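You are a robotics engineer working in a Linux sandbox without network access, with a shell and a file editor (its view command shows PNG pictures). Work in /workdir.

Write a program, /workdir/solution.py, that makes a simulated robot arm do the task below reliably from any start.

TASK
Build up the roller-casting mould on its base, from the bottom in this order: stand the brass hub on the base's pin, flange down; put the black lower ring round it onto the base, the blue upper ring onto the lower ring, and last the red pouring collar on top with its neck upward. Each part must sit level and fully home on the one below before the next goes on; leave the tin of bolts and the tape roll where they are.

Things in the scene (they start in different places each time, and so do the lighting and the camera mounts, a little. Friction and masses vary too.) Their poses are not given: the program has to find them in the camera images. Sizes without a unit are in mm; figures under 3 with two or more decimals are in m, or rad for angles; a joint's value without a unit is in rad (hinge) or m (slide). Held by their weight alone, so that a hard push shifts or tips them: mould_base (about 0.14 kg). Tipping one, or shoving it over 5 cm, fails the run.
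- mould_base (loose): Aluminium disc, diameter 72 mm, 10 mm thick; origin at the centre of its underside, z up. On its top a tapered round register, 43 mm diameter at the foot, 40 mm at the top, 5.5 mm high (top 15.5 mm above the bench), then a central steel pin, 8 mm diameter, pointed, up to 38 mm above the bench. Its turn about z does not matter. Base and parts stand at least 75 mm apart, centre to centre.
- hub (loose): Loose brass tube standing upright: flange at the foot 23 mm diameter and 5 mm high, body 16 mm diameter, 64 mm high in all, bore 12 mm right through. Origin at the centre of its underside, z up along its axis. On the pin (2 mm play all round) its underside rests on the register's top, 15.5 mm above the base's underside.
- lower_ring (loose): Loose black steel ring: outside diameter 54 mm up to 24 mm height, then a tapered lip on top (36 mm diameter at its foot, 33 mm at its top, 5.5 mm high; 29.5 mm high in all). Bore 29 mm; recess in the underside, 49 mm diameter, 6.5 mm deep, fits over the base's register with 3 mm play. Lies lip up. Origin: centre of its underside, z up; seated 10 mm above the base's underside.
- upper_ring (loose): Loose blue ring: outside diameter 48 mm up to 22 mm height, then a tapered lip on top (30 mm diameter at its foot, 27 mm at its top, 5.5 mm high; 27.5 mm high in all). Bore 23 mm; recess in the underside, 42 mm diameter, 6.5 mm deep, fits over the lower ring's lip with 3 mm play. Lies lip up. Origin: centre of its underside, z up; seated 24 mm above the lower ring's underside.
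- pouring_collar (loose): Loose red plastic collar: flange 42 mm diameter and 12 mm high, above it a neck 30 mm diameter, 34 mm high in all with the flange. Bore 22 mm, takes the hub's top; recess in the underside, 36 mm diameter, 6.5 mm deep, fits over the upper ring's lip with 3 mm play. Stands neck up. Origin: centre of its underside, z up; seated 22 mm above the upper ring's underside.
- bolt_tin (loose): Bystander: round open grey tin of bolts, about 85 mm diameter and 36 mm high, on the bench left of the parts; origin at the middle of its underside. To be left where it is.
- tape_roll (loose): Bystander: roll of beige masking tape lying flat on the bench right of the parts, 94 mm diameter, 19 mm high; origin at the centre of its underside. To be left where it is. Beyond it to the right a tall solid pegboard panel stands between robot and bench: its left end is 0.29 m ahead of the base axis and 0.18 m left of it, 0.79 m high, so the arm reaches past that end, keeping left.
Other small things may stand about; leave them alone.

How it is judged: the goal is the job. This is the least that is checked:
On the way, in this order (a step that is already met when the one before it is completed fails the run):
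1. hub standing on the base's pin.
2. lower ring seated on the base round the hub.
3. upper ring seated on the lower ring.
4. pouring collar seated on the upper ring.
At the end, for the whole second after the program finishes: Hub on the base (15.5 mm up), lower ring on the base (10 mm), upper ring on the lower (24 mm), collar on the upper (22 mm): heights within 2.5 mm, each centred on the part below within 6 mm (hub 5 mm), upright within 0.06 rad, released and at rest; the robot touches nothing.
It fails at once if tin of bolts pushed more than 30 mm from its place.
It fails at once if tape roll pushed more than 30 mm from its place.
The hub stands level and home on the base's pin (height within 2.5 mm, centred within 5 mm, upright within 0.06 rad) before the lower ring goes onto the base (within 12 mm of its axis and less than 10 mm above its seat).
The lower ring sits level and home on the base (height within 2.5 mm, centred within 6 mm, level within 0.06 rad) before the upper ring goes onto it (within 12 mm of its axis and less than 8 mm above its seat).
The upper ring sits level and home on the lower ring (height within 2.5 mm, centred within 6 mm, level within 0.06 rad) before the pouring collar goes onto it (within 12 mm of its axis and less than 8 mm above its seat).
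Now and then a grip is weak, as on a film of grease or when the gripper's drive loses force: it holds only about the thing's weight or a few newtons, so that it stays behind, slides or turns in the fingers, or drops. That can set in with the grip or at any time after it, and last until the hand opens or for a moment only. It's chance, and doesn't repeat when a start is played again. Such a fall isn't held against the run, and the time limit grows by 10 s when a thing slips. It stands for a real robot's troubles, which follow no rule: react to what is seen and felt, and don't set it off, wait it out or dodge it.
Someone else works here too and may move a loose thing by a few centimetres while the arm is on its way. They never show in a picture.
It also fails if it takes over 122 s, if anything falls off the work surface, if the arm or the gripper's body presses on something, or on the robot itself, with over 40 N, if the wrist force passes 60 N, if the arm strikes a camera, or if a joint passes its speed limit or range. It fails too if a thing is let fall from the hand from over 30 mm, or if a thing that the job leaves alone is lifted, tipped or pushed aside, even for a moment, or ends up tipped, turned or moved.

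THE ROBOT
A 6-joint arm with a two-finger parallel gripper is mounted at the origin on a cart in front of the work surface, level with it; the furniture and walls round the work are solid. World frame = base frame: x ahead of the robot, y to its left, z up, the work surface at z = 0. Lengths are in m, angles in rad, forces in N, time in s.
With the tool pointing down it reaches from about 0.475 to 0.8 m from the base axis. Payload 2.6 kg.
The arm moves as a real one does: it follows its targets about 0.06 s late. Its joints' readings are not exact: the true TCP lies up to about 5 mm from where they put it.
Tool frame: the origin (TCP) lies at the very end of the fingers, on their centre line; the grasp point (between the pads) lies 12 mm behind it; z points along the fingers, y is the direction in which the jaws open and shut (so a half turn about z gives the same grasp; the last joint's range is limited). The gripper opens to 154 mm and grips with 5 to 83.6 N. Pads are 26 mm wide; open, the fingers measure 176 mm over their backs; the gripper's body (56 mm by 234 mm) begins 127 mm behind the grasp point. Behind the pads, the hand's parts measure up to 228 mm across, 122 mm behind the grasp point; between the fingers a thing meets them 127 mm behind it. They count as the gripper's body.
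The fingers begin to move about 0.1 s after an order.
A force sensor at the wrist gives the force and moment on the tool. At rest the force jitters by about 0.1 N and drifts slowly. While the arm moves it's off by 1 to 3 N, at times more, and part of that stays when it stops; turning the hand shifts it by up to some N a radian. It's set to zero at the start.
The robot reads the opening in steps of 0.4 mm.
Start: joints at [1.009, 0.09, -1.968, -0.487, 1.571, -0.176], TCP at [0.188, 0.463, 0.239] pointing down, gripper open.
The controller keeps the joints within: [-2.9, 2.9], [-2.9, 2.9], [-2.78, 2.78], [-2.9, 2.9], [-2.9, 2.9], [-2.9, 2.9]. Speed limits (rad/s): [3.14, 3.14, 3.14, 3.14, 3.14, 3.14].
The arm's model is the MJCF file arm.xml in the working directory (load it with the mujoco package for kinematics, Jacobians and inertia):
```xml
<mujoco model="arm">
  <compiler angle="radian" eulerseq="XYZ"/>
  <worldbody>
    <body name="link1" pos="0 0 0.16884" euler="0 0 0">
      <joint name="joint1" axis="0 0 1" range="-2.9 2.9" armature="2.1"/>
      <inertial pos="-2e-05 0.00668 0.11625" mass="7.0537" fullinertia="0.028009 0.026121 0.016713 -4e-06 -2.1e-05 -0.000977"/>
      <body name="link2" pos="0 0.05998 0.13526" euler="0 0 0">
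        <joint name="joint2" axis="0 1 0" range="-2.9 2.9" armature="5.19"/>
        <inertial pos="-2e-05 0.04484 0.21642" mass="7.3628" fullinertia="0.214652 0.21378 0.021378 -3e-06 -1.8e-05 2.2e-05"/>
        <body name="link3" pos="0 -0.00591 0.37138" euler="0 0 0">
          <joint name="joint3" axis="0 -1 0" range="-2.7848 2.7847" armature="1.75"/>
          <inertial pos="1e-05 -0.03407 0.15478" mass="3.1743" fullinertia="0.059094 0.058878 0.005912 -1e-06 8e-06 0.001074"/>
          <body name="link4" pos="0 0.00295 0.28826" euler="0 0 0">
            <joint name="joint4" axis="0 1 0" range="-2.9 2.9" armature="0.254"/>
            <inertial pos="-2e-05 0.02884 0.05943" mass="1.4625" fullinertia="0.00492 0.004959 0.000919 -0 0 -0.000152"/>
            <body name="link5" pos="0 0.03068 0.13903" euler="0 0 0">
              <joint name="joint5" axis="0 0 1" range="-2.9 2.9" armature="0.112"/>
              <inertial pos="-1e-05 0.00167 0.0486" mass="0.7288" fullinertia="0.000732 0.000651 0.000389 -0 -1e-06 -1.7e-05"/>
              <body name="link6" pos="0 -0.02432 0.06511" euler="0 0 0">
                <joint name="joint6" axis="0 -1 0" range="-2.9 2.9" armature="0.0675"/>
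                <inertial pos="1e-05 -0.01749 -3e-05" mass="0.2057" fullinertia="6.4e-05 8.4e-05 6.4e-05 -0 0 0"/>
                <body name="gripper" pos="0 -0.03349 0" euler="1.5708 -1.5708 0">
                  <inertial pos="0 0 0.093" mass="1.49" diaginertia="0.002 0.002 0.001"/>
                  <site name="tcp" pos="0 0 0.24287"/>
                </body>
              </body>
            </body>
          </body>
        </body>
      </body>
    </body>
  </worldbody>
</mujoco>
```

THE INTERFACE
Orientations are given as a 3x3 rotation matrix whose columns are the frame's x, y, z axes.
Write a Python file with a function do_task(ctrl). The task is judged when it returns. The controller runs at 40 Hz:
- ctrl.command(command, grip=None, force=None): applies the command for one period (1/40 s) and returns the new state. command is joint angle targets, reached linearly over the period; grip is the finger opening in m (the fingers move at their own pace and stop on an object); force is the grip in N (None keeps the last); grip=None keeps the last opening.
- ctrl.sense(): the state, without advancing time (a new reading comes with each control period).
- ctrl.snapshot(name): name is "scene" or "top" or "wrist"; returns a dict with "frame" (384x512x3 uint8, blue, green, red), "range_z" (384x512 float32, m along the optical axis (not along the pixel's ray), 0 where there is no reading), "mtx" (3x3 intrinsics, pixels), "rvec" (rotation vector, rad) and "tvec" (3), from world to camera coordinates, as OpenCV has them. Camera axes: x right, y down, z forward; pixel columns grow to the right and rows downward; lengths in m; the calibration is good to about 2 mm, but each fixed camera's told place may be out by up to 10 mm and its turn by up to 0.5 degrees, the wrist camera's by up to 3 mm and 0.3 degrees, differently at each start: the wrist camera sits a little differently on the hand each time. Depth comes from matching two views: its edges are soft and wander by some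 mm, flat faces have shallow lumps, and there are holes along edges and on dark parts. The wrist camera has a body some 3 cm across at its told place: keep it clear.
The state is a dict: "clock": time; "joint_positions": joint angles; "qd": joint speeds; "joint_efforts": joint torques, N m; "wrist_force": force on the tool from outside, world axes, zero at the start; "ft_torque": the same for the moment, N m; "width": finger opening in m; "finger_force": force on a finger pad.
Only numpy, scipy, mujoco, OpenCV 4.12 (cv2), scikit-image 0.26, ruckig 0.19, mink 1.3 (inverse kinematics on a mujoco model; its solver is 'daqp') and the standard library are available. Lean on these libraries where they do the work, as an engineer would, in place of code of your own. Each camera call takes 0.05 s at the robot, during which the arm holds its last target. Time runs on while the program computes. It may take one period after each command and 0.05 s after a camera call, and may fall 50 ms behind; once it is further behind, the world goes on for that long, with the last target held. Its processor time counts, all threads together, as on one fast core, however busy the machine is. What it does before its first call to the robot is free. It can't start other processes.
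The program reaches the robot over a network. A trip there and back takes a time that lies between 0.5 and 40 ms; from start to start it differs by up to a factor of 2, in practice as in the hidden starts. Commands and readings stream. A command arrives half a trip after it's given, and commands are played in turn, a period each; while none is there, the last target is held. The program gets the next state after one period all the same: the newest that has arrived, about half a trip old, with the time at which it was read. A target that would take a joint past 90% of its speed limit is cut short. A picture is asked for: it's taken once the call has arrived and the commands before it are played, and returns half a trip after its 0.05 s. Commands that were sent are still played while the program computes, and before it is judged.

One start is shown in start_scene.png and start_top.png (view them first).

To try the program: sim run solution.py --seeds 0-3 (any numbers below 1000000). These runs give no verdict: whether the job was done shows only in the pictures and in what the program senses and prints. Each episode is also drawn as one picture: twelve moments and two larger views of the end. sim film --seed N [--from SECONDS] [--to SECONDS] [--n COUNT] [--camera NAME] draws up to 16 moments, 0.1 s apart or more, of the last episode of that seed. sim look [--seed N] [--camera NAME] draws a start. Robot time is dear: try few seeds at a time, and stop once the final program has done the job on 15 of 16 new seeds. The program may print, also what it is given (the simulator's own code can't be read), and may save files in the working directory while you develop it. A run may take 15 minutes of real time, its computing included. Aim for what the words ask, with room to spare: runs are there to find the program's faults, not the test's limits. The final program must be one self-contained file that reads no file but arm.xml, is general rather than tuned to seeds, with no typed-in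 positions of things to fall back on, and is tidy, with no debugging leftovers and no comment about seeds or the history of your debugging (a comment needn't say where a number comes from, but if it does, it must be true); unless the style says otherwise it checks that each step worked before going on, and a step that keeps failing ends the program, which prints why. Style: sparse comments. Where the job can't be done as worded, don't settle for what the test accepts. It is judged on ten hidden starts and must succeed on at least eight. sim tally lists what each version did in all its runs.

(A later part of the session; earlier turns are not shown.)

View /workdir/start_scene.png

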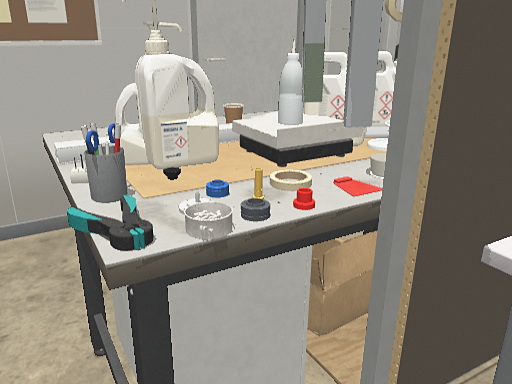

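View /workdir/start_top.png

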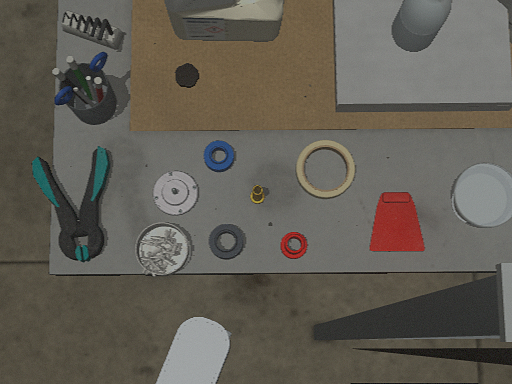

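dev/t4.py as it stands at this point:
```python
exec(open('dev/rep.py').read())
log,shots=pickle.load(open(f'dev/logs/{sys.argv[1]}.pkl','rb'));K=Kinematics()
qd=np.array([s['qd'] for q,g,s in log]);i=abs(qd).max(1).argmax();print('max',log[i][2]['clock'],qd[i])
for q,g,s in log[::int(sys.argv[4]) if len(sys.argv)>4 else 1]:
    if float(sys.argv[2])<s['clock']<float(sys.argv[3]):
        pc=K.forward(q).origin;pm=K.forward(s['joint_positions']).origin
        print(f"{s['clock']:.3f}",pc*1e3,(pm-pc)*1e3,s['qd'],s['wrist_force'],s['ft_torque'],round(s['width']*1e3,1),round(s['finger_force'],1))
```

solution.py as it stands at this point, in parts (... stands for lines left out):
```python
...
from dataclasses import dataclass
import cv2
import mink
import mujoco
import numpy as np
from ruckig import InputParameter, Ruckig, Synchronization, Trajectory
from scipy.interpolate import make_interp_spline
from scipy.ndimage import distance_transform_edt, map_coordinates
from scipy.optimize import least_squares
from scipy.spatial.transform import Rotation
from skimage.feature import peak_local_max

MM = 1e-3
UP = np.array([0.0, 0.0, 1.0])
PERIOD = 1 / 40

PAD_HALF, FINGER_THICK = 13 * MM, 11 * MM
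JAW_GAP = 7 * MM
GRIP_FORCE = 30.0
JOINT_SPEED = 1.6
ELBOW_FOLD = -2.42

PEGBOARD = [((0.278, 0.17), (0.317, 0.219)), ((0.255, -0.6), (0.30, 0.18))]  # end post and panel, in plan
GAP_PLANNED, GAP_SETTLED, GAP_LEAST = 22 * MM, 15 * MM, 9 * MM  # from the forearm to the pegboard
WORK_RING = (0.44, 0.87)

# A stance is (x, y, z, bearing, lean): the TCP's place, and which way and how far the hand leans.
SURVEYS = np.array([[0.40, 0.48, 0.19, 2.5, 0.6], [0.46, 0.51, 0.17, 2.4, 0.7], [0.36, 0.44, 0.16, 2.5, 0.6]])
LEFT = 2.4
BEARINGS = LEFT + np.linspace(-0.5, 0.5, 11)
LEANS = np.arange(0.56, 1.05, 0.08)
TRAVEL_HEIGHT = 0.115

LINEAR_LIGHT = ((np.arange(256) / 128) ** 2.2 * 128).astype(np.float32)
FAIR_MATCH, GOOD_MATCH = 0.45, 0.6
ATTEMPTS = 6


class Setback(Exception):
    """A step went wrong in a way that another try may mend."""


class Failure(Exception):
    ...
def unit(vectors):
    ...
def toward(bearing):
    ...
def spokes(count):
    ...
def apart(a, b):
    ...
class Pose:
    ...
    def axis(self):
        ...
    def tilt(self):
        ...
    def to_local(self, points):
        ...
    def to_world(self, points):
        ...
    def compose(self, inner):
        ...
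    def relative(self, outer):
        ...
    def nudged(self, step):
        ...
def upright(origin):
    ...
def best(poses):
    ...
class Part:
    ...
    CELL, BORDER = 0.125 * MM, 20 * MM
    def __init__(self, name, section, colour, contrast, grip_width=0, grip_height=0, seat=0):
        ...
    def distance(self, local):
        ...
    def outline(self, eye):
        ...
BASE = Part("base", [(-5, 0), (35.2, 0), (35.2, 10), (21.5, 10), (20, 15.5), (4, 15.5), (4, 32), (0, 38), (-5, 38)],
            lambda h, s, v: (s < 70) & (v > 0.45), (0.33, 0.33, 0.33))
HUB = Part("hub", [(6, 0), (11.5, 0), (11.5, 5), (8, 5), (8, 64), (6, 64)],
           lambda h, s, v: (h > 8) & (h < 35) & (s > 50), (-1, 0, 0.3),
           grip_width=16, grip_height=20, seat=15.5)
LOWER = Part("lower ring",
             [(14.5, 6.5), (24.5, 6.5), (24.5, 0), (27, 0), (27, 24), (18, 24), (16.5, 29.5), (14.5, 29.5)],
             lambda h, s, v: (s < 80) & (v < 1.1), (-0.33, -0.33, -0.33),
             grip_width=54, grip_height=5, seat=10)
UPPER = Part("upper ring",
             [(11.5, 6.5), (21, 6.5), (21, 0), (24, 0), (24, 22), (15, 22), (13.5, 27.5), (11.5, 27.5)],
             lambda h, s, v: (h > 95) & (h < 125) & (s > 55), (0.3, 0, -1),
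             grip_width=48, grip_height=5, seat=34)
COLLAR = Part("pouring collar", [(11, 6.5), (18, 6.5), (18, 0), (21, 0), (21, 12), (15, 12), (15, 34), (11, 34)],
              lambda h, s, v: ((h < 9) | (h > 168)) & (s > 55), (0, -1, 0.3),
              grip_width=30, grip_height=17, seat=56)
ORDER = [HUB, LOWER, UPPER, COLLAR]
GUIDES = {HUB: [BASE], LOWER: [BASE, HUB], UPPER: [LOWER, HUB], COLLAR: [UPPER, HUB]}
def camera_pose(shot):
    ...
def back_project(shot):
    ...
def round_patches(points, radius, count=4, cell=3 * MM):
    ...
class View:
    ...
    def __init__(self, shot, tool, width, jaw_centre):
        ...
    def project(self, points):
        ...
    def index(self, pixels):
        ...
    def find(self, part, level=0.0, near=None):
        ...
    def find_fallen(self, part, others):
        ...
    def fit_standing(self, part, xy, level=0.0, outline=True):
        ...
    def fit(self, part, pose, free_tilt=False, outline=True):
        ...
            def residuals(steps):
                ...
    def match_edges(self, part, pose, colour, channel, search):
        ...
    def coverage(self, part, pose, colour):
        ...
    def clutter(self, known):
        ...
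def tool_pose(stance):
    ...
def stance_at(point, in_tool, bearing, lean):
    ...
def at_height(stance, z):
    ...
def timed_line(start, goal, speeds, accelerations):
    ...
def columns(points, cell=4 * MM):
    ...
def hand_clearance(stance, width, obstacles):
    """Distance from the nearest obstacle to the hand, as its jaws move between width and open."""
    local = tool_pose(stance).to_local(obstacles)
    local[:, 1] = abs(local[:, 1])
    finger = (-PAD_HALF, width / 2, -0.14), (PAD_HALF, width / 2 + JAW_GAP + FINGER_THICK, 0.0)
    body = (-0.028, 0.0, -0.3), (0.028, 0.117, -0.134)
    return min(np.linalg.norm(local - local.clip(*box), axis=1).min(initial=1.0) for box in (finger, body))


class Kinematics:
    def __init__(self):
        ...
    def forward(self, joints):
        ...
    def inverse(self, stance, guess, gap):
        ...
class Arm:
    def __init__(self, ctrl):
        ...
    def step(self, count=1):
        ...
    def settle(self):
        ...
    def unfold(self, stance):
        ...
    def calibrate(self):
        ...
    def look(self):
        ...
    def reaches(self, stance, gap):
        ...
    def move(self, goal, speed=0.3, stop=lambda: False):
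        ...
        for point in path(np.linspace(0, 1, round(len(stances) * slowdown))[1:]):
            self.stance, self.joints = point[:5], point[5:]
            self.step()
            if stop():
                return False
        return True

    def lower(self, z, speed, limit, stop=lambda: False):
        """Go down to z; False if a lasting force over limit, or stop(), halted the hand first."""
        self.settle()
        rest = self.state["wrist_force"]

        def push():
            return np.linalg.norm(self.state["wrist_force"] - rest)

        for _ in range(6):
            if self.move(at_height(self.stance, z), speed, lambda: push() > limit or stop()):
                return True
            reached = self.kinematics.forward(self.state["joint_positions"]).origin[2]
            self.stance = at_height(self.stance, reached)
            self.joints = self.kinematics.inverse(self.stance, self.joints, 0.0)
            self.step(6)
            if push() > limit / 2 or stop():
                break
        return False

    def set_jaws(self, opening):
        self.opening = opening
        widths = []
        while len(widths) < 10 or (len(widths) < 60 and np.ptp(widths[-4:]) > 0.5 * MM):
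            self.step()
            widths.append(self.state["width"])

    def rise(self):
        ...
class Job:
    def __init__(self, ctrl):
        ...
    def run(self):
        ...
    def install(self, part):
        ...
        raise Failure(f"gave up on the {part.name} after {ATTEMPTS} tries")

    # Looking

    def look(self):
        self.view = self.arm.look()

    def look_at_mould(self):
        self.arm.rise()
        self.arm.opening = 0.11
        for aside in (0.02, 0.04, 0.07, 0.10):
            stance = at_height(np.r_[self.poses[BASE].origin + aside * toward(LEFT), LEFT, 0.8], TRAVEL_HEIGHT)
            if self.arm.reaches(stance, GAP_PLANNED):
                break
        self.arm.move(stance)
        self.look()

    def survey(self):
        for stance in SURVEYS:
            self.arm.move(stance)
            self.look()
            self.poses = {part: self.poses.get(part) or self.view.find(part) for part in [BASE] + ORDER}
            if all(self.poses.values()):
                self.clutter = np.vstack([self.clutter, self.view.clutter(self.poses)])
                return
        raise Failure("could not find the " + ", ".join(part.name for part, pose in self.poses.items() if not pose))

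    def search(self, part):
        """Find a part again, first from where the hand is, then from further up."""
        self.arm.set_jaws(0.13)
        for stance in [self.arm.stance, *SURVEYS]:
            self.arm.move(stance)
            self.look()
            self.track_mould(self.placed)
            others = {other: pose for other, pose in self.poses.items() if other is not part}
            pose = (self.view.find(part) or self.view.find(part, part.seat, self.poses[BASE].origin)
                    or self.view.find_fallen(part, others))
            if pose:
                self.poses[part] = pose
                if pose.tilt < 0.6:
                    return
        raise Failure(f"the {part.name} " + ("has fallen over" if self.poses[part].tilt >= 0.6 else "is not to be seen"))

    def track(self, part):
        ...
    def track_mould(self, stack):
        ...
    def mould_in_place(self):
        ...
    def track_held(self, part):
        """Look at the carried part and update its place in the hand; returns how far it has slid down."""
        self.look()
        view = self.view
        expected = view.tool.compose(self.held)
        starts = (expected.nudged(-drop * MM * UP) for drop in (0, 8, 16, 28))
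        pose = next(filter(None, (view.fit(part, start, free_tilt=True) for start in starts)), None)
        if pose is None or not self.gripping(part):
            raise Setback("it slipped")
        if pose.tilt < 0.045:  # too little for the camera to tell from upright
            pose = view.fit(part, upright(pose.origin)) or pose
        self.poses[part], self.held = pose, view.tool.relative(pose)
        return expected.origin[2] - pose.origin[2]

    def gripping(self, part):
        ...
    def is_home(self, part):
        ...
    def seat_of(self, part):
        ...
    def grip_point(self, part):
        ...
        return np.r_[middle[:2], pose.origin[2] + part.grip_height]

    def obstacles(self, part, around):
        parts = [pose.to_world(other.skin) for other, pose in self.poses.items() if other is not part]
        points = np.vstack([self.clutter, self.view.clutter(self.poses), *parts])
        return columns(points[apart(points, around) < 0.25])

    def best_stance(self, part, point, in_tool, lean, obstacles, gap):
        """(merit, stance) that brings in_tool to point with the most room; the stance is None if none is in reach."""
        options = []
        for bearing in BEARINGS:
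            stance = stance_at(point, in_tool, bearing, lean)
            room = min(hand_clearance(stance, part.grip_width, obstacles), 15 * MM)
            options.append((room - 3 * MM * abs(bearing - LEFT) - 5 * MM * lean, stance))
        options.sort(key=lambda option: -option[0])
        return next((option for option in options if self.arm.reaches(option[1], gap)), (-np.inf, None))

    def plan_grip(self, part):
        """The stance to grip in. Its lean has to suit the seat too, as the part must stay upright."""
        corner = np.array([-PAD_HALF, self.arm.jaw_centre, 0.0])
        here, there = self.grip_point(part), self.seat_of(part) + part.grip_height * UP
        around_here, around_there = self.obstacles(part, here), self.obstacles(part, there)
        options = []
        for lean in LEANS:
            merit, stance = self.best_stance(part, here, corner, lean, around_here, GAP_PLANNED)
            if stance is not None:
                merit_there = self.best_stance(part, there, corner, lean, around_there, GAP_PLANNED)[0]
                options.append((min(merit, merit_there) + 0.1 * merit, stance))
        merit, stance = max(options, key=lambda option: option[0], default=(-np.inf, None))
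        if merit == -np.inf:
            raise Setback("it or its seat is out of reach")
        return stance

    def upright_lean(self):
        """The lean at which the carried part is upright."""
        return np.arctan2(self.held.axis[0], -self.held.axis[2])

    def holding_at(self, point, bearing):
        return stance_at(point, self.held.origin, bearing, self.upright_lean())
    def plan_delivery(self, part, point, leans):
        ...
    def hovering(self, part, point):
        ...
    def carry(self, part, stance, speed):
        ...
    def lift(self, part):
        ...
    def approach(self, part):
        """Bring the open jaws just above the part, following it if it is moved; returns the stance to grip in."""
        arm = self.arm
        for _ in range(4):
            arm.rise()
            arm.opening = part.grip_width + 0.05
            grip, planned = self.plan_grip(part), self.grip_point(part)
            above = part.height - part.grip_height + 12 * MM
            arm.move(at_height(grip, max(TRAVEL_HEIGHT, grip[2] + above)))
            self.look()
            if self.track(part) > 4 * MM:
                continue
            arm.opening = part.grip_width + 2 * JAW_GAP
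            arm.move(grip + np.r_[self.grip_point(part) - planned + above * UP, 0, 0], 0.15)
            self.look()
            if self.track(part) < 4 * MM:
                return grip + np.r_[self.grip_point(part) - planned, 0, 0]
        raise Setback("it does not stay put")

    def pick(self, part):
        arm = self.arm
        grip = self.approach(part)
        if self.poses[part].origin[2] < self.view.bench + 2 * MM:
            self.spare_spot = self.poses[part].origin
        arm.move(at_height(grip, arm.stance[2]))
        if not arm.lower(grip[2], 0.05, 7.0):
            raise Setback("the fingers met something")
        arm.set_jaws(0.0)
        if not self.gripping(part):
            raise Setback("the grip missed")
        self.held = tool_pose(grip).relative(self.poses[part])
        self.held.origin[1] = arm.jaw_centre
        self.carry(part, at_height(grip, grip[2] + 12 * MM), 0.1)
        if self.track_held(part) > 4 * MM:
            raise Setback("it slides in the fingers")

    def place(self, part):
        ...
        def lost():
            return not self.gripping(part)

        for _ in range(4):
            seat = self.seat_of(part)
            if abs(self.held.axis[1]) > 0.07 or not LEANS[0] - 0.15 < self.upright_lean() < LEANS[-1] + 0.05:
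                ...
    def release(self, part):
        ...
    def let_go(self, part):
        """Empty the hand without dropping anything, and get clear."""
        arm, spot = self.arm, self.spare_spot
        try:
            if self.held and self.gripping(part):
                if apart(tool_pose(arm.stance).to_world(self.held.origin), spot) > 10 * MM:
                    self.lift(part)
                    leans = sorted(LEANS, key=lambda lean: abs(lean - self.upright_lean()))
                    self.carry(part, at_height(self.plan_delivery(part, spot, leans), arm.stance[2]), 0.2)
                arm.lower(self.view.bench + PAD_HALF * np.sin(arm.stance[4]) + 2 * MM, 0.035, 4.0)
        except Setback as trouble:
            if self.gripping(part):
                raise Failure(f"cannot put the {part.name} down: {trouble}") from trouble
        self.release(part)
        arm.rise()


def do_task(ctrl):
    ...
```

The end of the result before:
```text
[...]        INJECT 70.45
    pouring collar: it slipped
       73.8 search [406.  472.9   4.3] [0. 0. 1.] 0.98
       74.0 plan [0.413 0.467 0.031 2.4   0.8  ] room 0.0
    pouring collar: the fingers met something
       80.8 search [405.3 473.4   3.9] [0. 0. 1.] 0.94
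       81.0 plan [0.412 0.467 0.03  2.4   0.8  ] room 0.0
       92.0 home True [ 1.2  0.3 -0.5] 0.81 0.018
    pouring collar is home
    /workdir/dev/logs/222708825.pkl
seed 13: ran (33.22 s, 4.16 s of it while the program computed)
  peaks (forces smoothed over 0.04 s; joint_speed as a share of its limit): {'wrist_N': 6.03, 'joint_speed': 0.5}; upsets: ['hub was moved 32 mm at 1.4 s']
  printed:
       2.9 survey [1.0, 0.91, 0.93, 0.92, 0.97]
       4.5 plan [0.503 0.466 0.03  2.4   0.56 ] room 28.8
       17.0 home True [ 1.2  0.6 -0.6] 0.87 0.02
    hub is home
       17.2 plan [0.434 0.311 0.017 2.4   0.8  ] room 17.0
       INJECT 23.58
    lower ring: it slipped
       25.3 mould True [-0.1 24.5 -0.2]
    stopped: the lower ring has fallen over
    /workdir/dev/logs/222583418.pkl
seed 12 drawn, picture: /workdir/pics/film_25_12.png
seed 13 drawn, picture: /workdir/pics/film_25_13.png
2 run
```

```bash
cd /workdir; python - <<'E'
exec(open('dev/rep.py').read())
log,V,a=load('222583418');W=V[-5:]
o=V[-3].find_fallen(LOWER,{});print(o.origin,o.axis,o.score)
log,V,a=load('222708825');sheet(W+V[-13:],crop=(100,340,140,380),sc=1.3)
E
python - <<'E'
import re
s=open('/workdir/dev/t4.py').read();import sys;sys.argv=['','222708825','76','79.5','3'];exec(s)
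E
```

View /workdir/dev/a.png

```text
[0.42 0.25 0.03] [ 0.04 -0.01 -1.  ] 0.8589293100480573
max 53.5 [ 0.02  0.07 -0.8  -1.6  -0.21 -0.72]
76.017 [412.03 467.47  59.23] [ 0.43 -0.78 -0.37] [ 0.    0.03 -0.   -0.05 -0.    0.  ] [ 0.    0.13 -0.88] [ 0.77  0.9  -0.  ] 43.9 0.0
76.092 [412.03 467.47  59.23] [ 0.44  0.05 -0.1 ] [ 0.02 -0.01  0.01 -0.02 -0.   -0.  ] [ 0.25  0.15 -0.04] [ 0.73  0.85 -0.  ] 43.9 0.0
76.250 [412.03 467.47  59.23] [-0.05  0.47 -0.19] [-0. -0.  0. -0. -0. -0.] [-0.05 -0.34 -0.51] [ 0.75  0.88 -0.01] 43.9 0.0
76.325 [411.73 467.61  59.22] [0.41 0.65 0.21] [ 0. -0.  0.  0. -0. -0.] [0.1  0.23 0.04] [0.74 0.83 0.02] 43.9 0.0
76.400 [411.73 467.61  59.22] [ 0.08  0.47 -0.13] [ 0.01 -0.   -0.02  0.   -0.    0.03] [ 0.07  0.19 -0.12] [0.75 0.84 0.02] 43.9 0.0
76.475 [411.73 467.61  59.22] [-0.3   0.2  -0.47] [-0.  0. -0.  0.  0. -0.] [ 0.13  0.13 -0.04] [ 0.74  0.88 -0.01] 43.9 0.0
76.550 [411.72 467.62  58.97] [-0.14  0.08 -0.16] [-0. -0.  0. -0. -0.  0.] [0.55 0.18 0.08] [ 0.74  0.85 -0.  ] 43.9 0.0
76.625 [411.72 467.62  57.89] [-0.22  0.2   0.95] [ 0.  0. -0.  0.  0.  0.] [ 0.12  0.42 -0.18] [0.74 0.86 0.  ] 43.9 0.0
76.700 [411.72 467.62  55.51] [-0.24  0.12  3.24] [-0.    0.    0.   -0.01 -0.   -0.  ] [ 0.12 -0.22 -0.41] [ 0.72  0.88 -0.04] 43.9 0.0
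76.775 [411.72 467.62  52.15] [0.36 0.99 6.01] [ 0.    0.07  0.   -0.1  -0.    0.  ] [0.26 0.6  1.06] [0.72 0.77 0.04] 43.9 0.0
76.850 [411.72 467.62  48.43] [0.1  0.74 5.95] [-0.    0.12 -0.01 -0.09  0.01 -0.  ] [-0.05  0.16  0.55] [ 0.73  0.85 -0.  ] 43.9 0.0
76.925 [411.72 467.62  44.69] [-0.12  0.24  5.  ] [-0.    0.12  0.   -0.11 -0.    0.  ] [-0.16 -0.24 -0.04] [ 0.75  0.87 -0.  ] 43.9 0.0
77.000 [411.72 467.62  40.95] [-0.02  0.19  4.83] [ 0.    0.11 -0.   -0.12 -0.07  0.  ] [-0.92 -0.21  1.46] [ 0.47  0.69 -0.15] 43.9 0.8
77.075 [411.72 467.62  44.56] [ 1.61  1.02 -0.21] [-0.01  0.08  0.02 -0.16 -0.05  0.  ] [-2.13 -2.1  10.68] [-0.77 -0.46 -0.54] 43.9 3.8
77.150 [411.72 467.62  44.56] [ 1.97  0.5  -2.05] [-0.02 -0.04 -0.09  0.08  0.2  -0.02] [ 2.1  -0.3   5.78] [-0.09 -0.3  -0.05] 43.9 2.1
77.225 [411.72 467.62  44.56] [ 0.24 -0.04 -2.97] [ 0.02 -0.01  0.01  0.01  0.02 -0.  ] [0.23 0.15 0.21] [ 0.69  0.85 -0.04] 43.9 0.2
77.300 [411.72 467.62  44.31] [-0.19 -0.24 -2.98] [-0.02 -0.   -0.01  0.04  0.03 -0.  ] [-0.14  0.93 -0.19] [0.75 0.84 0.03] 43.9 0.0
77.375 [411.72 467.62  43.23] [-0.26 -0.87 -2.  ] [ 0.01 -0.01  0.01 -0.01 -0.   -0.  ] [ 0.62 -0.16 -0.05] [ 0.74  0.87 -0.01] 43.9 0.0
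77.450 [411.72 467.62  40.93] [-0.45  0.06  0.98] [ 0.    0.01 -0.    0.    0.01  0.  ] [0.04 0.8  0.87] [0.75 0.84 0.03] 43.9 0.0
77.525 [411.72 467.62  37.9 ] [-0.56 -0.82  3.17] [-0.01  0.   -0.    0.    0.    0.  ] [ 0.36 -0.56 -1.17] [ 0.72  0.9  -0.03] 43.9 0.0
77.600 [411.72 467.62  34.76] [-0.09  0.35  6.64] [ 0.01  0.05  0.02 -0.11 -0.01  0.  ] [ 0.15 -0.61  1.67] [ 0.49  0.84 -0.18] 43.9 0.5
77.675 [411.72 467.62  32.15] [0.79 0.65 7.32] [-0.01  0.1   0.   -0.11 -0.06  0.01] [-1.87 -1.68  6.71] [-0.31  0.05 -0.42] 43.9 2.7
77.750 [411.72 467.62  39.47] [ 2.12  0.82 -1.41] [-0.    0.01  0.01  0.06  0.    0.01] [ 0.35 -0.85 12.38] [-0.87 -1.01 -0.35] 43.9 4.6
77.825 [411.72 467.62  39.47] [-0.36 -0.33 -2.07] [ 0.03 -0.02  0.06  0.01  0.01  0.  ] [ 0.05 -2.84 -0.66] [ 0.5   0.85 -0.15] 43.9 0.1
77.900 [411.72 467.62  39.37] [-0.51  0.76 -1.26] [-0.01  0.02 -0.01  0.01  0.01 -0.  ] [-0.82  0.85  0.73] [0.74 0.85 0.  ] 43.9 0.0
77.975 [411.72 467.62  38.69] [-0.65 -1.01 -1.87] [-0.   -0.    0.    0.02 -0.   -0.  ] [ 0.42 -1.45 -1.  ] [ 0.69  0.9  -0.07] 43.9 0.0
78.050 [411.72 467.62  37.04] [-0.78  0.11  0.56] [ 0.01 -0.01  0.   -0.    0.    0.  ] [-0.08  0.61  0.89] [0.75 0.85 0.02] 43.9 0.0
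78.125 [411.72 467.62  34.82] [-0.74 -0.51  2.33] [-0.02  0.01 -0.01  0.01  0.   -0.  ] [ 0.3   0.09 -0.41] [ 0.73  0.87 -0.01] 43.9 0.0
78.200 [411.72 467.62  32.59] [-0.55 -0.32  4.56] [ 0.02  0.02  0.01 -0.08 -0.    0.  ] [ 0.36 -0.36  0.29] [ 0.69  0.83 -0.02] 43.9 0.0
78.275 [411.72 467.62  30.94] [-0.14  0.32  5.06] [-0.01  0.07 -0.   -0.07 -0.03  0.01] [-1.45 -0.5   4.48] [ 0.09  0.42 -0.29] 43.9 1.7
78.350 [411.71 467.6   34.98] [ 1.02  0.35 -0.2 ] [ 0.    0.04  0.01 -0.07 -0.03  0.  ] [-1.4  -1.25  9.48] [-0.57 -0.29 -0.47] 43.9 3.6
78.425 [411.71 467.6   34.98] [ 1.16  0.51 -0.33] [-0.01 -0.03 -0.02  0.03  0.05 -0.  ] [ 0.46 -1.38  7.88] [-0.44 -0.61 -0.21] 43.9 3.2
78.500 [411.71 467.6   34.98] [ 1.01  0.81 -0.06] [ 0.01  0.01  0.   -0.   -0.02  0.  ] [ 0.54 -0.44  4.93] [ 0.12  0.2  -0.14] 43.9 1.6
78.575 [411.71 467.6   34.98] [ 0.15  0.29 -1.  ] [-0.    0.    0.    0.03  0.   -0.  ] [ 0.19 -1.05  2.8 ] [ 0.26  0.32 -0.11] 43.9 1.2
78.650 [411.71 467.6   34.98] [-0.01 -0.31 -1.24] [ 0.    0.   -0.    0.02 -0.02  0.01] [-0.9  -2.35  3.24] [ 0.06  0.4  -0.29] 47.9 1.6
78.725 [411.71 467.6   34.98] [-0.19 -0.2  -1.25] [ 0.   -0.01 -0.    0.01 -0.    0.  ] [-0.81 -0.99  3.67] [ 0.17  0.4  -0.22] 55.6 1.5
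78.800 [411.71 467.6   34.98] [-0.2  -0.45 -1.36] [-0.   -0.   -0.    0.01  0.    0.  ] [-1.26 -1.27  4.67] [ 0.08  0.33 -0.29] 57.5 1.9
78.875 [411.71 467.6   34.98] [-0.36 -0.56 -1.26] [-0.   -0.01 -0.    0.01  0.01 -0.  ] [-0.59 -1.26  3.51] [ 0.18  0.39 -0.23] 57.8 1.5
78.950 [411.72 467.62  35.17] [-0.47 -0.55 -1.28] [-0.   -0.01 -0.    0.01  0.01  0.  ] [ 0.02 -0.89  2.66] [ 0.25  0.45 -0.19] 57.8 1.3
79.025 [411.72 467.62  36.51] [-0.6  -0.58 -2.51] [-0.   -0.01 -0.    0.01  0.01 -0.  ] [ 0.32 -0.8   1.35] [ 0.39  0.48 -0.1 ] 57.8 0.9
79.100 [411.72 467.62  40.05] [-1.17 -0.72 -5.71] [ 0.   -0.05 -0.01  0.07  0.04 -0.01] [ 0.01  0.37 -0.92] [0.7 0.8 0. ] 57.8 0.1
79.175 [411.72 467.62  46.13] [-1.73 -0.91 -9.48] [ 0.   -0.13 -0.    0.13  0.    0.  ] [-0.09  0.24 -2.04] [ 0.79  0.95 -0.03] 57.8 0.0
79.250 [411.72 467.61  54.17] [ -1.24  -0.52 -11.22] [-0.   -0.21  0.    0.19 -0.   -0.  ] [ 0.71  0.66 -1.05] [0.76 0.89 0.  ] 57.8 0.0
79.325 [411.72 467.61  63.05] [ -1.04   0.   -11.47] [ 0.   -0.26  0.    0.24  0.   -0.  ] [ 0.81  0.3  -0.91] [ 0.75  0.87 -0.  ] 57.8 0.0
79.400 [411.72 467.61  72.01] [ -0.99   0.12 -10.98] [-0.   -0.27  0.    0.26 -0.   -0.  ] [ 0.28  0.7  -0.15] [0.72 0.85 0.01] 57.8 0.0
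79.475 [411.72 467.61  80.96] [ -1.1   -0.32 -10.88] [ 0.   -0.25  0.01  0.29  0.01 -0.  ] [-0.37 -0.47 -0.25] [ 0.7   0.83 -0.  ] 57.8 0.0
```

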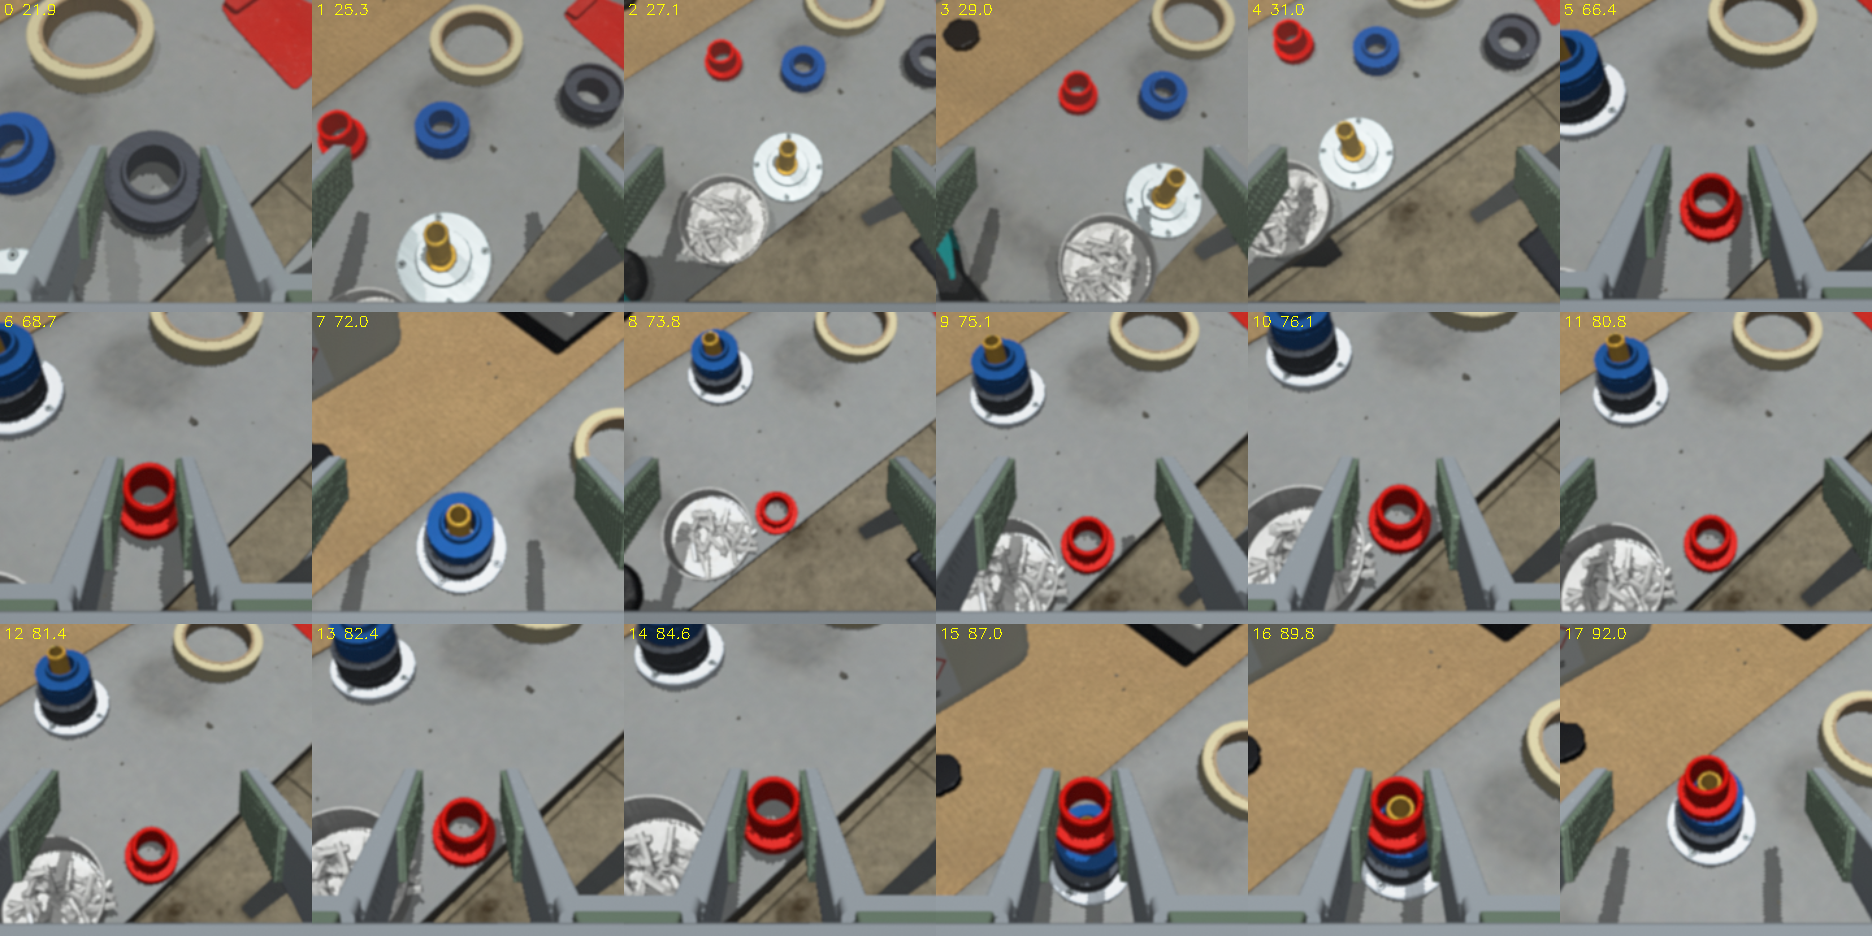

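```bash
cd /workdir; python - <<'E'
s=open('solution.py').read()
def sub(a,b):
    global s
    assert s.count(a)==1,a
    s=s.replace(a,b)
def block(a,b,new):
    global s
    i=s.index(a);j=s.index(b,i);s=s[:i]+new+s[j:]
sub("LEANS = np.arange(0.56, 1.05, 0.08)\n","LEANS = np.arange(0.56, 1.05, 0.08)\nALL_LEANS = np.arange(0.24, 1.05, 0.08)\n")
sub("JAW_GAP = 7 * MM\n","JAW_GAP = 7 * MM\nCRAMPED = 3 * MM\n")
sub('"""Distance from the nearest obstacle to the hand, as','"""Signed distance from the nearest obstacle to the hand, as')
sub('''    return min(np.linalg.norm(local - local.clip(*box), axis=1).min(initial=1.0) for box in (finger, body))
''','''    beyond = np.vstack([np.maximum(low - local, local - high) for low, high in (finger, body)])
    return (np.linalg.norm(beyond.clip(0), axis=1) + beyond.max(axis=1).clip(max=0)).min(initial=1.0)
''')
block("    def lower(self","    def set_jaws",'''    def lower(self, z, speed, limit, stop=lambda: False):
        """Go down to z; False if a force over limit, or stop(), halted the hand first."""
        self.settle()
        rest = self.state["wrist_force"]
        if self.move(at_height(self.stance, z), speed,
                     lambda: np.linalg.norm(self.state["wrist_force"] - rest) > limit or stop()):
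            return True
        self.stance = at_height(self.stance, self.kinematics.forward(self.state["joint_positions"]).origin[2])
        self.joints = self.kinematics.inverse(self.stance, self.joints, 0.0)
        self.step(4)
        return False

''')
block("    def plan_grip(self","    def upright_lean",'''    def plan_transfer(self, part, target, leans, slack):
        """(merit, grip stance). The lean has to suit the target too, as the part may only tilt by slack."""
        corner = np.array([-PAD_HALF, self.arm.jaw_centre, 0.0])
        here, there = self.grip_point(part), target + part.grip_height * UP
        around_here, around_there = self.obstacles(part, here), self.obstacles(part, there)
        options = [(-np.inf, None)]
        for lean in leans:
            merit, stance = self.best_stance(part, here, corner, lean, around_here, GAP_PLANNED)
            if stance is not None:
                merit_there = self.best_stance(part, there, corner, lean + slack, around_there, GAP_PLANNED)[0]
                options.append((min(merit, merit_there) + 0.1 * merit, stance))
        return max(options, key=lambda option: option[0])

    def plan_grip(self, part):
        """The stance to grip in: for the seat or, out of a tight corner, for the spare spot."""
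        merit, grip = self.plan_transfer(part, self.seat_of(part), LEANS, 0.0)
        if (grip is None or self.room(part, grip) < CRAMPED) and apart(self.poses[part].origin, self.spare_spot) > 0.03:
            detour_merit, detour = self.plan_transfer(part, self.spare_spot, ALL_LEANS, 0.24)
            if detour_merit > merit + CRAMPED:
                grip = detour
        if grip is None:
            raise Setback("it or its seat is out of reach")
        return grip

    def room(self, part, grip):
        return hand_clearance(grip, part.grip_width, self.obstacles(part, grip))

''')
sub('''        if self.poses[part].origin[2] < self.view.bench + 2 * MM:
            self.spare_spot = self.poses[part].origin
        arm.move(at_height(grip, arm.stance[2]))
        if not arm.lower(grip[2], 0.05, 7.0):
''','''        speed, limit = 0.05, 7.0
        if self.room(part, grip) < CRAMPED:
            arm.set_jaws(part.grip_width + JAW_GAP)
            speed, limit = 0.02, 4.0
        elif self.poses[part].origin[2] < self.view.bench + 2 * MM and grip[4] >= LEANS[0]:
            self.spare_spot = self.poses[part].origin
        arm.move(at_height(grip, arm.stance[2]))
        if not arm.lower(grip[2], speed, limit):
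''')
sub('''            raise Setback("the fingers met something")
''','''            arm.rise()
            raise Setback("the fingers met something")
''')
sub("not LEANS[0] - 0.15 < self.upright_lean() < LEANS[-1] + 0.05","not 0.2 < self.upright_lean() < 1.1")
sub("leans = sorted(LEANS, key","leans = sorted(ALL_LEANS, key")
sub('''        if pose is None or not self.gripping(part):
            raise Setback("it slipped")
''','''        if pose is None and self.gripping(part):
            pose = view.find_fallen(part, self.others(part))
        if pose is None or not self.gripping(part) or np.linalg.norm(pose.origin - expected.origin) > part.height:
            raise Setback("it slipped")
''')
sub('''            others = {other: pose for other, pose in self.poses.items() if other is not part}
''','')
sub("self.view.find_fallen(part, others))","self.view.find_fallen(part, self.others(part)))")
sub("for other, pose in self.poses.items() if other is not part]","for other, pose in self.others(part).items()]")
sub('''    def look_at_mould(''','''    def others(self, part):
        return {other: pose for other, pose in self.poses.items() if other is not part}

    def look_at_mould(''')
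open('solution.py','w').write(s)
E
(cat solution.py dev/wrap.py; echo "PLAN={30:2.5}"; cat dev/fault.py) > dev/drop1.py; (cat solution.py dev/wrap.py; echo "PLAN={16:1.2,54:4.6,48:2.0}"; cat dev/fault.py) > dev/drop2.py; sim run dev/drop1.py --seeds 12;  sim run dev/drop2.py --seeds 14
```

```text
seed 12: ran (60.29 s, 5.01 s of it while the program computed)
  peaks (forces smoothed over 0.04 s; joint_speed as a share of its limit): {'wrist_N': 5.76, 'joint_speed': 0.51}
  printed:
       2.9 survey [1.0, 0.93, 1.0, 0.88, 0.98]
       4.5 plan [0.519 0.494 0.034 2.4   0.8  ] room 24.5
       16.7 home True [-0.6  1.2 -0.4] 0.89 0.011
    hub is home
       16.9 plan [0.429 0.313 0.018 2.4   0.8  ] room 23.6
       30.7 home True [-0.5  0.8 -0.4] 0.95 0.028
    lower ring is home
       31.0 plan [0.511 0.371 0.02  2.7   0.96 ] room 8.8
       44.7 home True [ 0.5  0.5 -0.3] 0.87 0.011
    upper ring is home
       45.0 plan [0.437 0.41  0.031 2.4   0.8  ] room 38.9
       INJECT 51.27
    pouring collar: it slipped
    stopped: the pouring collar has fallen over
    /workdir/dev/logs/222904521.pkl
seed 12 drawn, picture: /workdir/pics/film_26_12.png
1 run
seed 14: ran (73.49 s, 3.72 s of it while the program computed)
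  peaks (forces smoothed over 0.04 s; joint_speed as a share of its limit): {'wrist_N': 6.36, 'joint_speed': 0.5}
  printed:
       2.9 survey [0.95, 0.98, 0.85, 0.88, 0.94]
       4.6 plan [0.515 0.492 0.032 2.4   0.8  ] room 24.9
       INJECT 10.32
    hub: it slipped
       12.6 search [509.8 499.7   1.9] [0. 0. 1.] 0.97
       12.8 plan [0.517 0.494 0.031 2.4   0.8  ] room 23.5
       25.3 home True [ 1.3 -0.4 -0.8] 0.96 0.02
    hub is home
       25.5 plan [0.439 0.413 0.016 2.4   0.8  ] room 17.6
       INJECT 34.02
    lower ring: it slipped
       37.0 search [426.9 315.5  11.1] [0. 0. 1.] 0.93
       37.8 home True [ 1.1  2.  -0.3] 0.93 0.036
    lower ring is home
       38.1 plan [0.508 0.365 0.017 2.3   0.8  ] room 17.0
       INJECT 44.21
    upper ring: it slipped
       46.5 search [489.2 369.8   1.3] [0. 0. 1.] 0.94
       46.7 plan [0.496 0.364 0.016 2.3   0.8  ] room 9.1
       59.2 home True [ 0.4  0.4 -0.4] 0.94 0.005
    upper ring is home
       59.5 plan [0.576 0.429 0.029 2.4   0.8  ] room 26.7
       71.8 home True [ 0.   0.5 -0.7] 0.88 0.028
    pouring collar is home
    /workdir/dev/logs/223097157.pkl
seed 14 drawn, picture: /workdir/pics/film_27_14.png
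1 run
```

```bash
cd /workdir; python - <<'E'
exec(open('dev/rep.py').read())
log,V,a=load('222904521');sheet(V[-5:],crop=(60,340,110,410),sc=1.25,n=5)
for v in V[-4:]:
    o=v.find_fallen(COLLAR,{});print(o and (o.origin,o.axis,o.score))
E
sim film --seed 12 --from 51.2 --to 52.7 --n 16
```

View /workdir/dev/a.png

```text
(array([0.56, 0.43, 0.07]), array([-0.6 , -0.04,  0.8 ]), np.float64(0.9436274734438451))
(array([0.56, 0.43, 0.07]), array([-0.6 , -0.05,  0.8 ]), np.float64(0.9209094366270456))
(array([0.56, 0.43, 0.07]), array([-0.61, -0.05,  0.79]), np.float64(0.9060786912948273))
(array([0.56, 0.43, 0.07]), array([-0.61, -0.05,  0.79]), np.float64(0.9539279063571917))
picture: /workdir/pics/part_2_12.png
```

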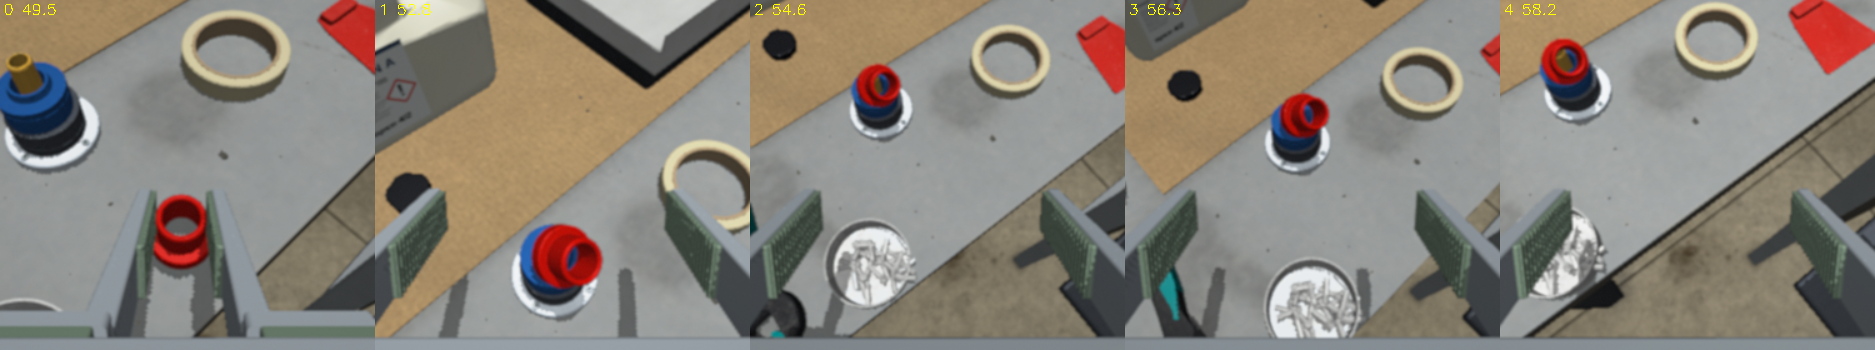

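```bash
cd /workdir; python - <<'E'
s=open('solution.py').read()
def sub(a,b):
    global s
    assert s.count(a)==1,a
    s=s.replace(a,b)
sub("ATTEMPTS = 6\n","FALLEN_TILT = 0.9\nATTEMPTS = 6\n")
sub("if pose.tilt < 0.6:","if pose.tilt < FALLEN_TILT:")
sub('''        raise Failure(f"the {part.name} " + ("has fallen over" if self.poses[part].tilt >= 0.6 else "is not to be seen"))
''','''        fallen = self.poses[part].tilt >= FALLEN_TILT
        raise Failure(f"the {part.name} " + ("has fallen over" if fallen else "is not to be seen"))
''')
sub("lean, obstacles, gap):","lean, obstacles, gap, axis=UP):")
sub('''            options.append((room - 3 * MM * abs(bearing - LEFT) - 5 * MM * lean, stance))
''','''            askew = abs(tool_pose(stance).rot[:, 1] @ axis)
            options.append((room - (3 * abs(bearing - LEFT) + 5 * lean + 20 * askew) * MM, stance))
''')
sub("corner, lean, around_here, GAP_PLANNED)","corner, lean, around_here, GAP_PLANNED, self.poses[part].axis)")
open('solution.py','w').write(s)
E
(cat solution.py dev/wrap.py; echo "PLAN={30:2.5}"; cat dev/fault.py) > dev/drop1.py; (cat solution.py dev/wrap.py; echo "PLAN={16:3.3,54:2.1,48:2.6}"; cat dev/fault.py) > dev/drop2.py; sim run dev/drop1.py --seeds 12;  sim run dev/drop2.py --seeds 15
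```

```text
seed 12: ran (60.14 s, 4.68 s of it while the program computed)
  peaks (forces smoothed over 0.04 s; joint_speed as a share of its limit): {'wrist_N': 5.67, 'joint_speed': 0.51}
  printed:
       2.9 survey [1.0, 0.93, 1.0, 0.88, 0.98]
       4.4 plan [0.519 0.494 0.034 2.4   0.8  ] room 24.5
       16.6 home True [-0.1  0.4 -0.7] 0.9 0.012
    hub is home
       16.8 plan [0.429 0.313 0.018 2.4   0.8  ] room 23.6
       30.6 home True [-0.3  0.7 -0.3] 0.95 0.026
    lower ring is home
       30.8 plan [0.511 0.371 0.02  2.7   0.96 ] room 8.8
       44.5 home True [ 0.5  0.8 -0.3] 0.89 0.014
    upper ring is home
       44.8 plan [0.437 0.41  0.031 2.4   0.8  ] room 38.9
       INJECT 51.12
    pouring collar: it slipped
    stopped: the pouring collar has fallen over
    /workdir/dev/logs/223341093.pkl
seed 12 drawn, picture: /workdir/pics/film_28_12.png
1 run
seed 15: ran (68.38 s, 5.53 s of it while the program computed)
  peaks (forces smoothed over 0.04 s; joint_speed as a share of its limit): {'wrist_N': 8.42, 'joint_speed': 0.51}
  printed:
       2.9 survey [0.98, 0.95, 0.96, 0.68, 0.94]
       4.5 plan [0.508 0.362 0.032 2.3   0.8  ] room 31.5
       INJECT 11.89
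       12.5 held slid 26.4 0.93 0.0
       14.7 home True [-0.1  0.6 -0.4] 0.89 0.011
    hub is home
       14.9 plan [0.437 0.411 0.017 2.4   0.8  ] room 22.0
       INJECT 20.77
    lower ring: it slipped
       23.0 search [428.1 354.9  11. ] [0.02 0.31 0.95] 0.93
       24.3 plan [0.429 0.35  0.025 1.9   0.8  ] room 5.3
       29.2 held slid -0.4 0.88 0.342
    lower ring: it sits askew in the fingers
       37.2 search [434.1 419.6   3. ] [0. 0. 1.] 0.82
       37.4 plan [0.439 0.412 0.017 2.4   0.8  ] room 23.1
       48.6 held slid -1.4 0.88 0.0
       51.9 home True [ 1.5 -0.  -0.1] 0.9 0.024
    lower ring is home
       52.2 plan [0.575 0.431 0.018 2.4   0.8  ] room 15.9
       INJECT 59.01
    upper ring: it slipped
    stopped: the upper ring has fallen over
    /workdir/dev/logs/223559565.pkl
seed 15 drawn, picture: /workdir/pics/film_29_15.png
1 run
```

```bash
cd /workdir; python - <<'E'
exec(open('dev/rep.py').read())
W=[]
for f,P in(('223341093',COLLAR),('223559565',UPPER)):
    log,V,a=load(f);W+=V[-5:]
    for v in V[-3:]:
        o=v.find_fallen(P,{});print(o and (o.origin,o.axis,o.score))
sheet(W,crop=(60,340,110,410),sc=1.25,n=5)
E
```

View /workdir/dev/a.png

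```text
(array([0.43, 0.48, 0.03]), array([ 0.84, -0.49, -0.24]), np.float64(0.959563881222686))
(array([0.43, 0.48, 0.03]), array([ 0.84, -0.48, -0.23]), np.float64(0.9398522624520536))
(array([0.43, 0.48, 0.03]), array([ 0.84, -0.48, -0.25]), np.float64(0.9339837533783995))
(array([0.49, 0.19, 0.03]), array([0.5 , 0.86, 0.  ]), np.float64(0.7630583942137619))
(array([0.49, 0.19, 0.03]), array([ 0.51,  0.86, -0.01]), np.float64(0.773535019319691))
(array([0.49, 0.19, 0.03]), array([0.5 , 0.87, 0.  ]), np.float64(0.7493627780973358))
```

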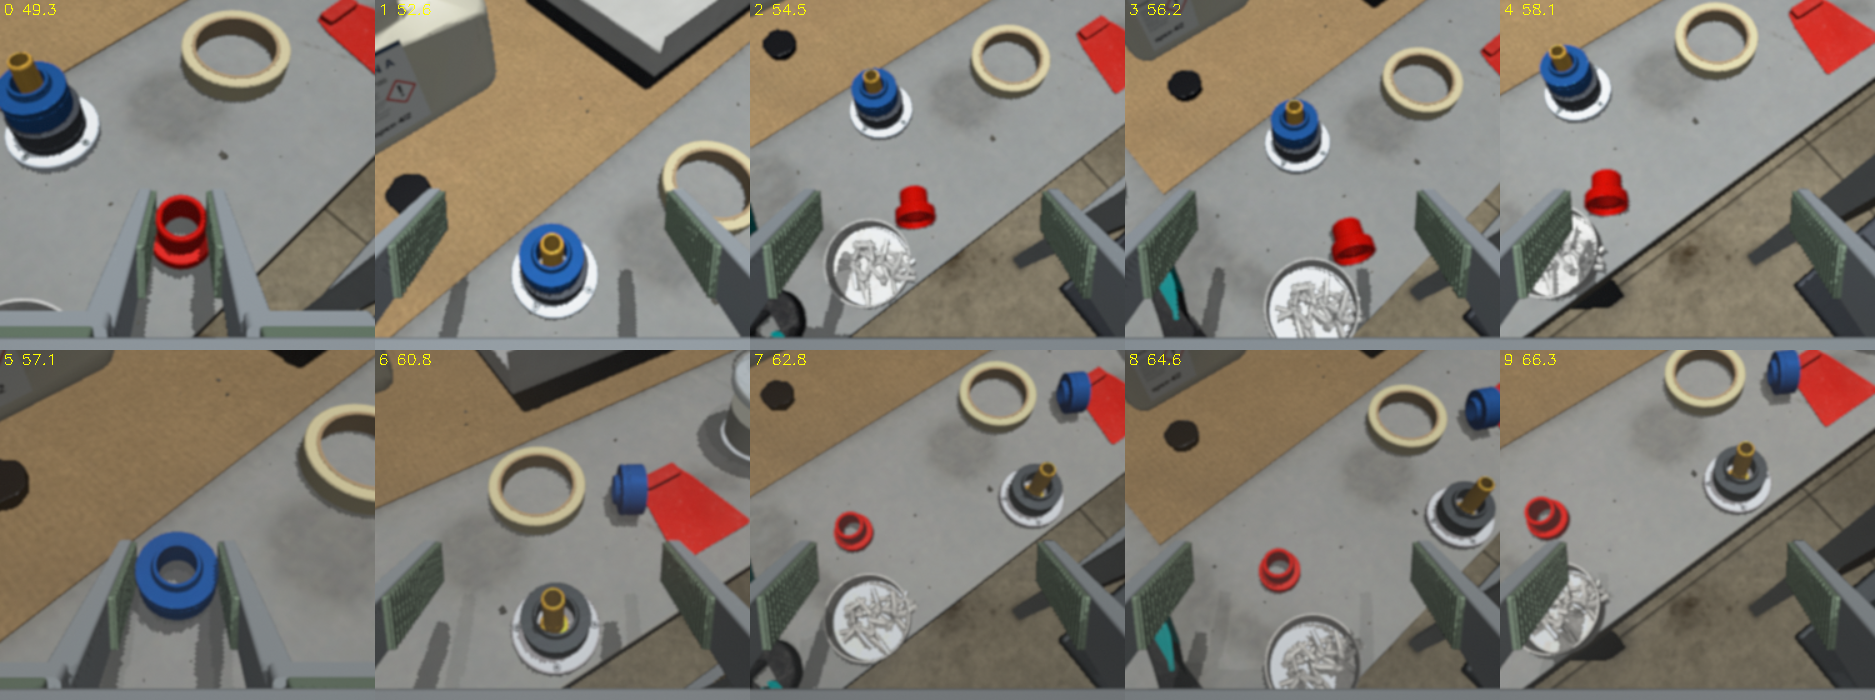

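```bash
cd /workdir; python - <<'E'
s=open('solution.py').read()
def sub(a,b):
    global s
    assert s.count(a)==1,a
    s=s.replace(a,b)
sub('''        arm.set_jaws(0.0)
''','''        self.look()
        if self.track(part) > 5 * MM:
            arm.rise()
            raise Setback("it was moved")
        arm.set_jaws(0.0)
''')
open('solution.py','w').write(s)
E
(cat solution.py dev/wrap.py; cat <<'E'
_hook('room',lambda j,b,o,p,g:o<.008 and print(_t(j),'room',_r(o)))
_pl=Job.place
def _place(self,part):
    d=.025*toward(np.random.uniform(0,6.28));print('   FAKE',_r(d))
    for p in [BASE]+self.placed:self.poses[p]=upright(self.poses[p].origin+d)
    return _pl(self,part)
Job.place=_place
E
) > dev/shift1.py; sim run dev/shift1.py --seeds 16-17
```

```text
seed 16: ran (67.63 s, 3.68 s of it while the program computed)
  peaks (forces smoothed over 0.04 s; joint_speed as a share of its limit): {'wrist_N': 5.89, 'joint_speed': 0.5}; upsets: ['hub was moved 20 mm at 1.7 s']
  printed:
       2.9 survey [1.0, 0.94, 0.96, 0.86, 0.97]
       4.5 plan [0.59  0.425 0.033 2.4   0.88 ] room 23.1
       FAKE [-10.1 -22.9   0. ]
       11.5 mould not in place
       12.6 mould True [10.5 24.   0. ]
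       19.7 home True [-0.1  2.  -0.5] 0.89 0.016
    hub is home
       19.9 plan [0.428 0.31  0.017 2.4   0.88 ] room 16.5
       24.6 held slid -0.3 0.93 0.052
       FAKE [-16.3  19.    0. ]
       26.6 held slid 0.2 0.9 0.049
       26.6 mould not in place
       27.6 held slid 0.0 0.94 0.053
       27.6 mould True [ 16.2 -18.6   0.3]
       35.7 home True [-2.5  1.9 -0.5] 0.79 0.043
    lower ring is home
       36.0 plan [0.512 0.498 0.017 2.9   0.88 ] room 9.8
       38.6 room 6.2
       FAKE [-22.5 -10.9   0. ]
       43.4 mould not in place
       44.5 mould True [22.9  9.5 -0.1]
       51.6 home True [-0.6 -0.1 -0.4] 0.9 0.009
    upper ring is home
       51.9 plan [0.436 0.41  0.029 2.4   0.88 ] room 19.1
       FAKE [ 22.3 -11.3   0. ]
       58.4 mould not in place
       59.5 mould True [-22.1  11.6   0.4]
       66.0 home True [ 0.6  0.1 -0.5] 0.76 0.004
    pouring collar is home
    /workdir/dev/logs/223777811.pkl
seed 17: ran (91.92 s, 5.33 s of it while the program computed)
  peaks (forces smoothed over 0.04 s; joint_speed as a share of its limit): {'wrist_N': 5.88, 'joint_speed': 0.5}
  printed:
       3.0 survey [0.93, 0.96, 0.89, 0.88, 0.99]
       4.5 plan [0.435 0.306 0.033 2.6   0.8  ] room 51.2
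       9.8 held slid 12.2 0.97 0.0
    hub: it slides in the fingers
       13.8 search [426.9 311.8   2.8] [0. 0. 1.] 0.96
       14.0 plan [0.434 0.306 0.032 2.4   0.8  ] room 48.1
       FAKE [-17.8  17.6   0. ]
       21.2 mould not in place
       22.5 mould True [ 17.1 -17.4   1.1]
       29.5 home True [ 0.1  0.6 -0.1] 0.95 0.016
    hub is home
       29.8 plan [0.518 0.487 0.019 2.5   0.8  ] room 16.4
       FAKE [ 4.  24.7  0. ]
       37.1 mould not in place
    lower ring: the way is out of reach or too near the pegboard
       44.1 mould True [ -4.  -24.7   0.2]
       44.1 search [512.  492.8   4.2] [0. 0. 1.] 0.93
       44.4 plan [0.519 0.488 0.019 2.5   0.8  ] room 16.5
       FAKE [-24.8  -3.4   0. ]
       50.9 mould not in place
       51.9 mould True [24.9  2.9 -0.1]
       59.7 home True [-0.8 -0.2 -0. ] 0.89 0.03
    lower ring is home
       60.0 plan [0.434 0.409 0.019 2.2   0.8  ] room 16.5
       FAKE [-17.6 -17.7   0. ]
       67.4 mould not in place
       68.5 mould True [17.7 17.6 -0.7]
       75.3 home True [-0.3  0.6 -0.1] 0.86 0.007
    upper ring is home
       75.7 plan [0.51  0.363 0.031 2.3   0.88 ] room 22.9
       FAKE [-15.9  19.3   0. ]
       82.6 mould not in place
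       83.8 mould True [ 15.5 -18.8   0.3]
       90.1 home True [ 0.7 -0.1 -0.3] 0.93 0.012
    pouring collar is home
    /workdir/dev/logs/223824941.pkl
seed 16 drawn, picture: /workdir/pics/film_31_16.png
seed 17 drawn, picture: /workdir/pics/film_31_17.png
2 run
```

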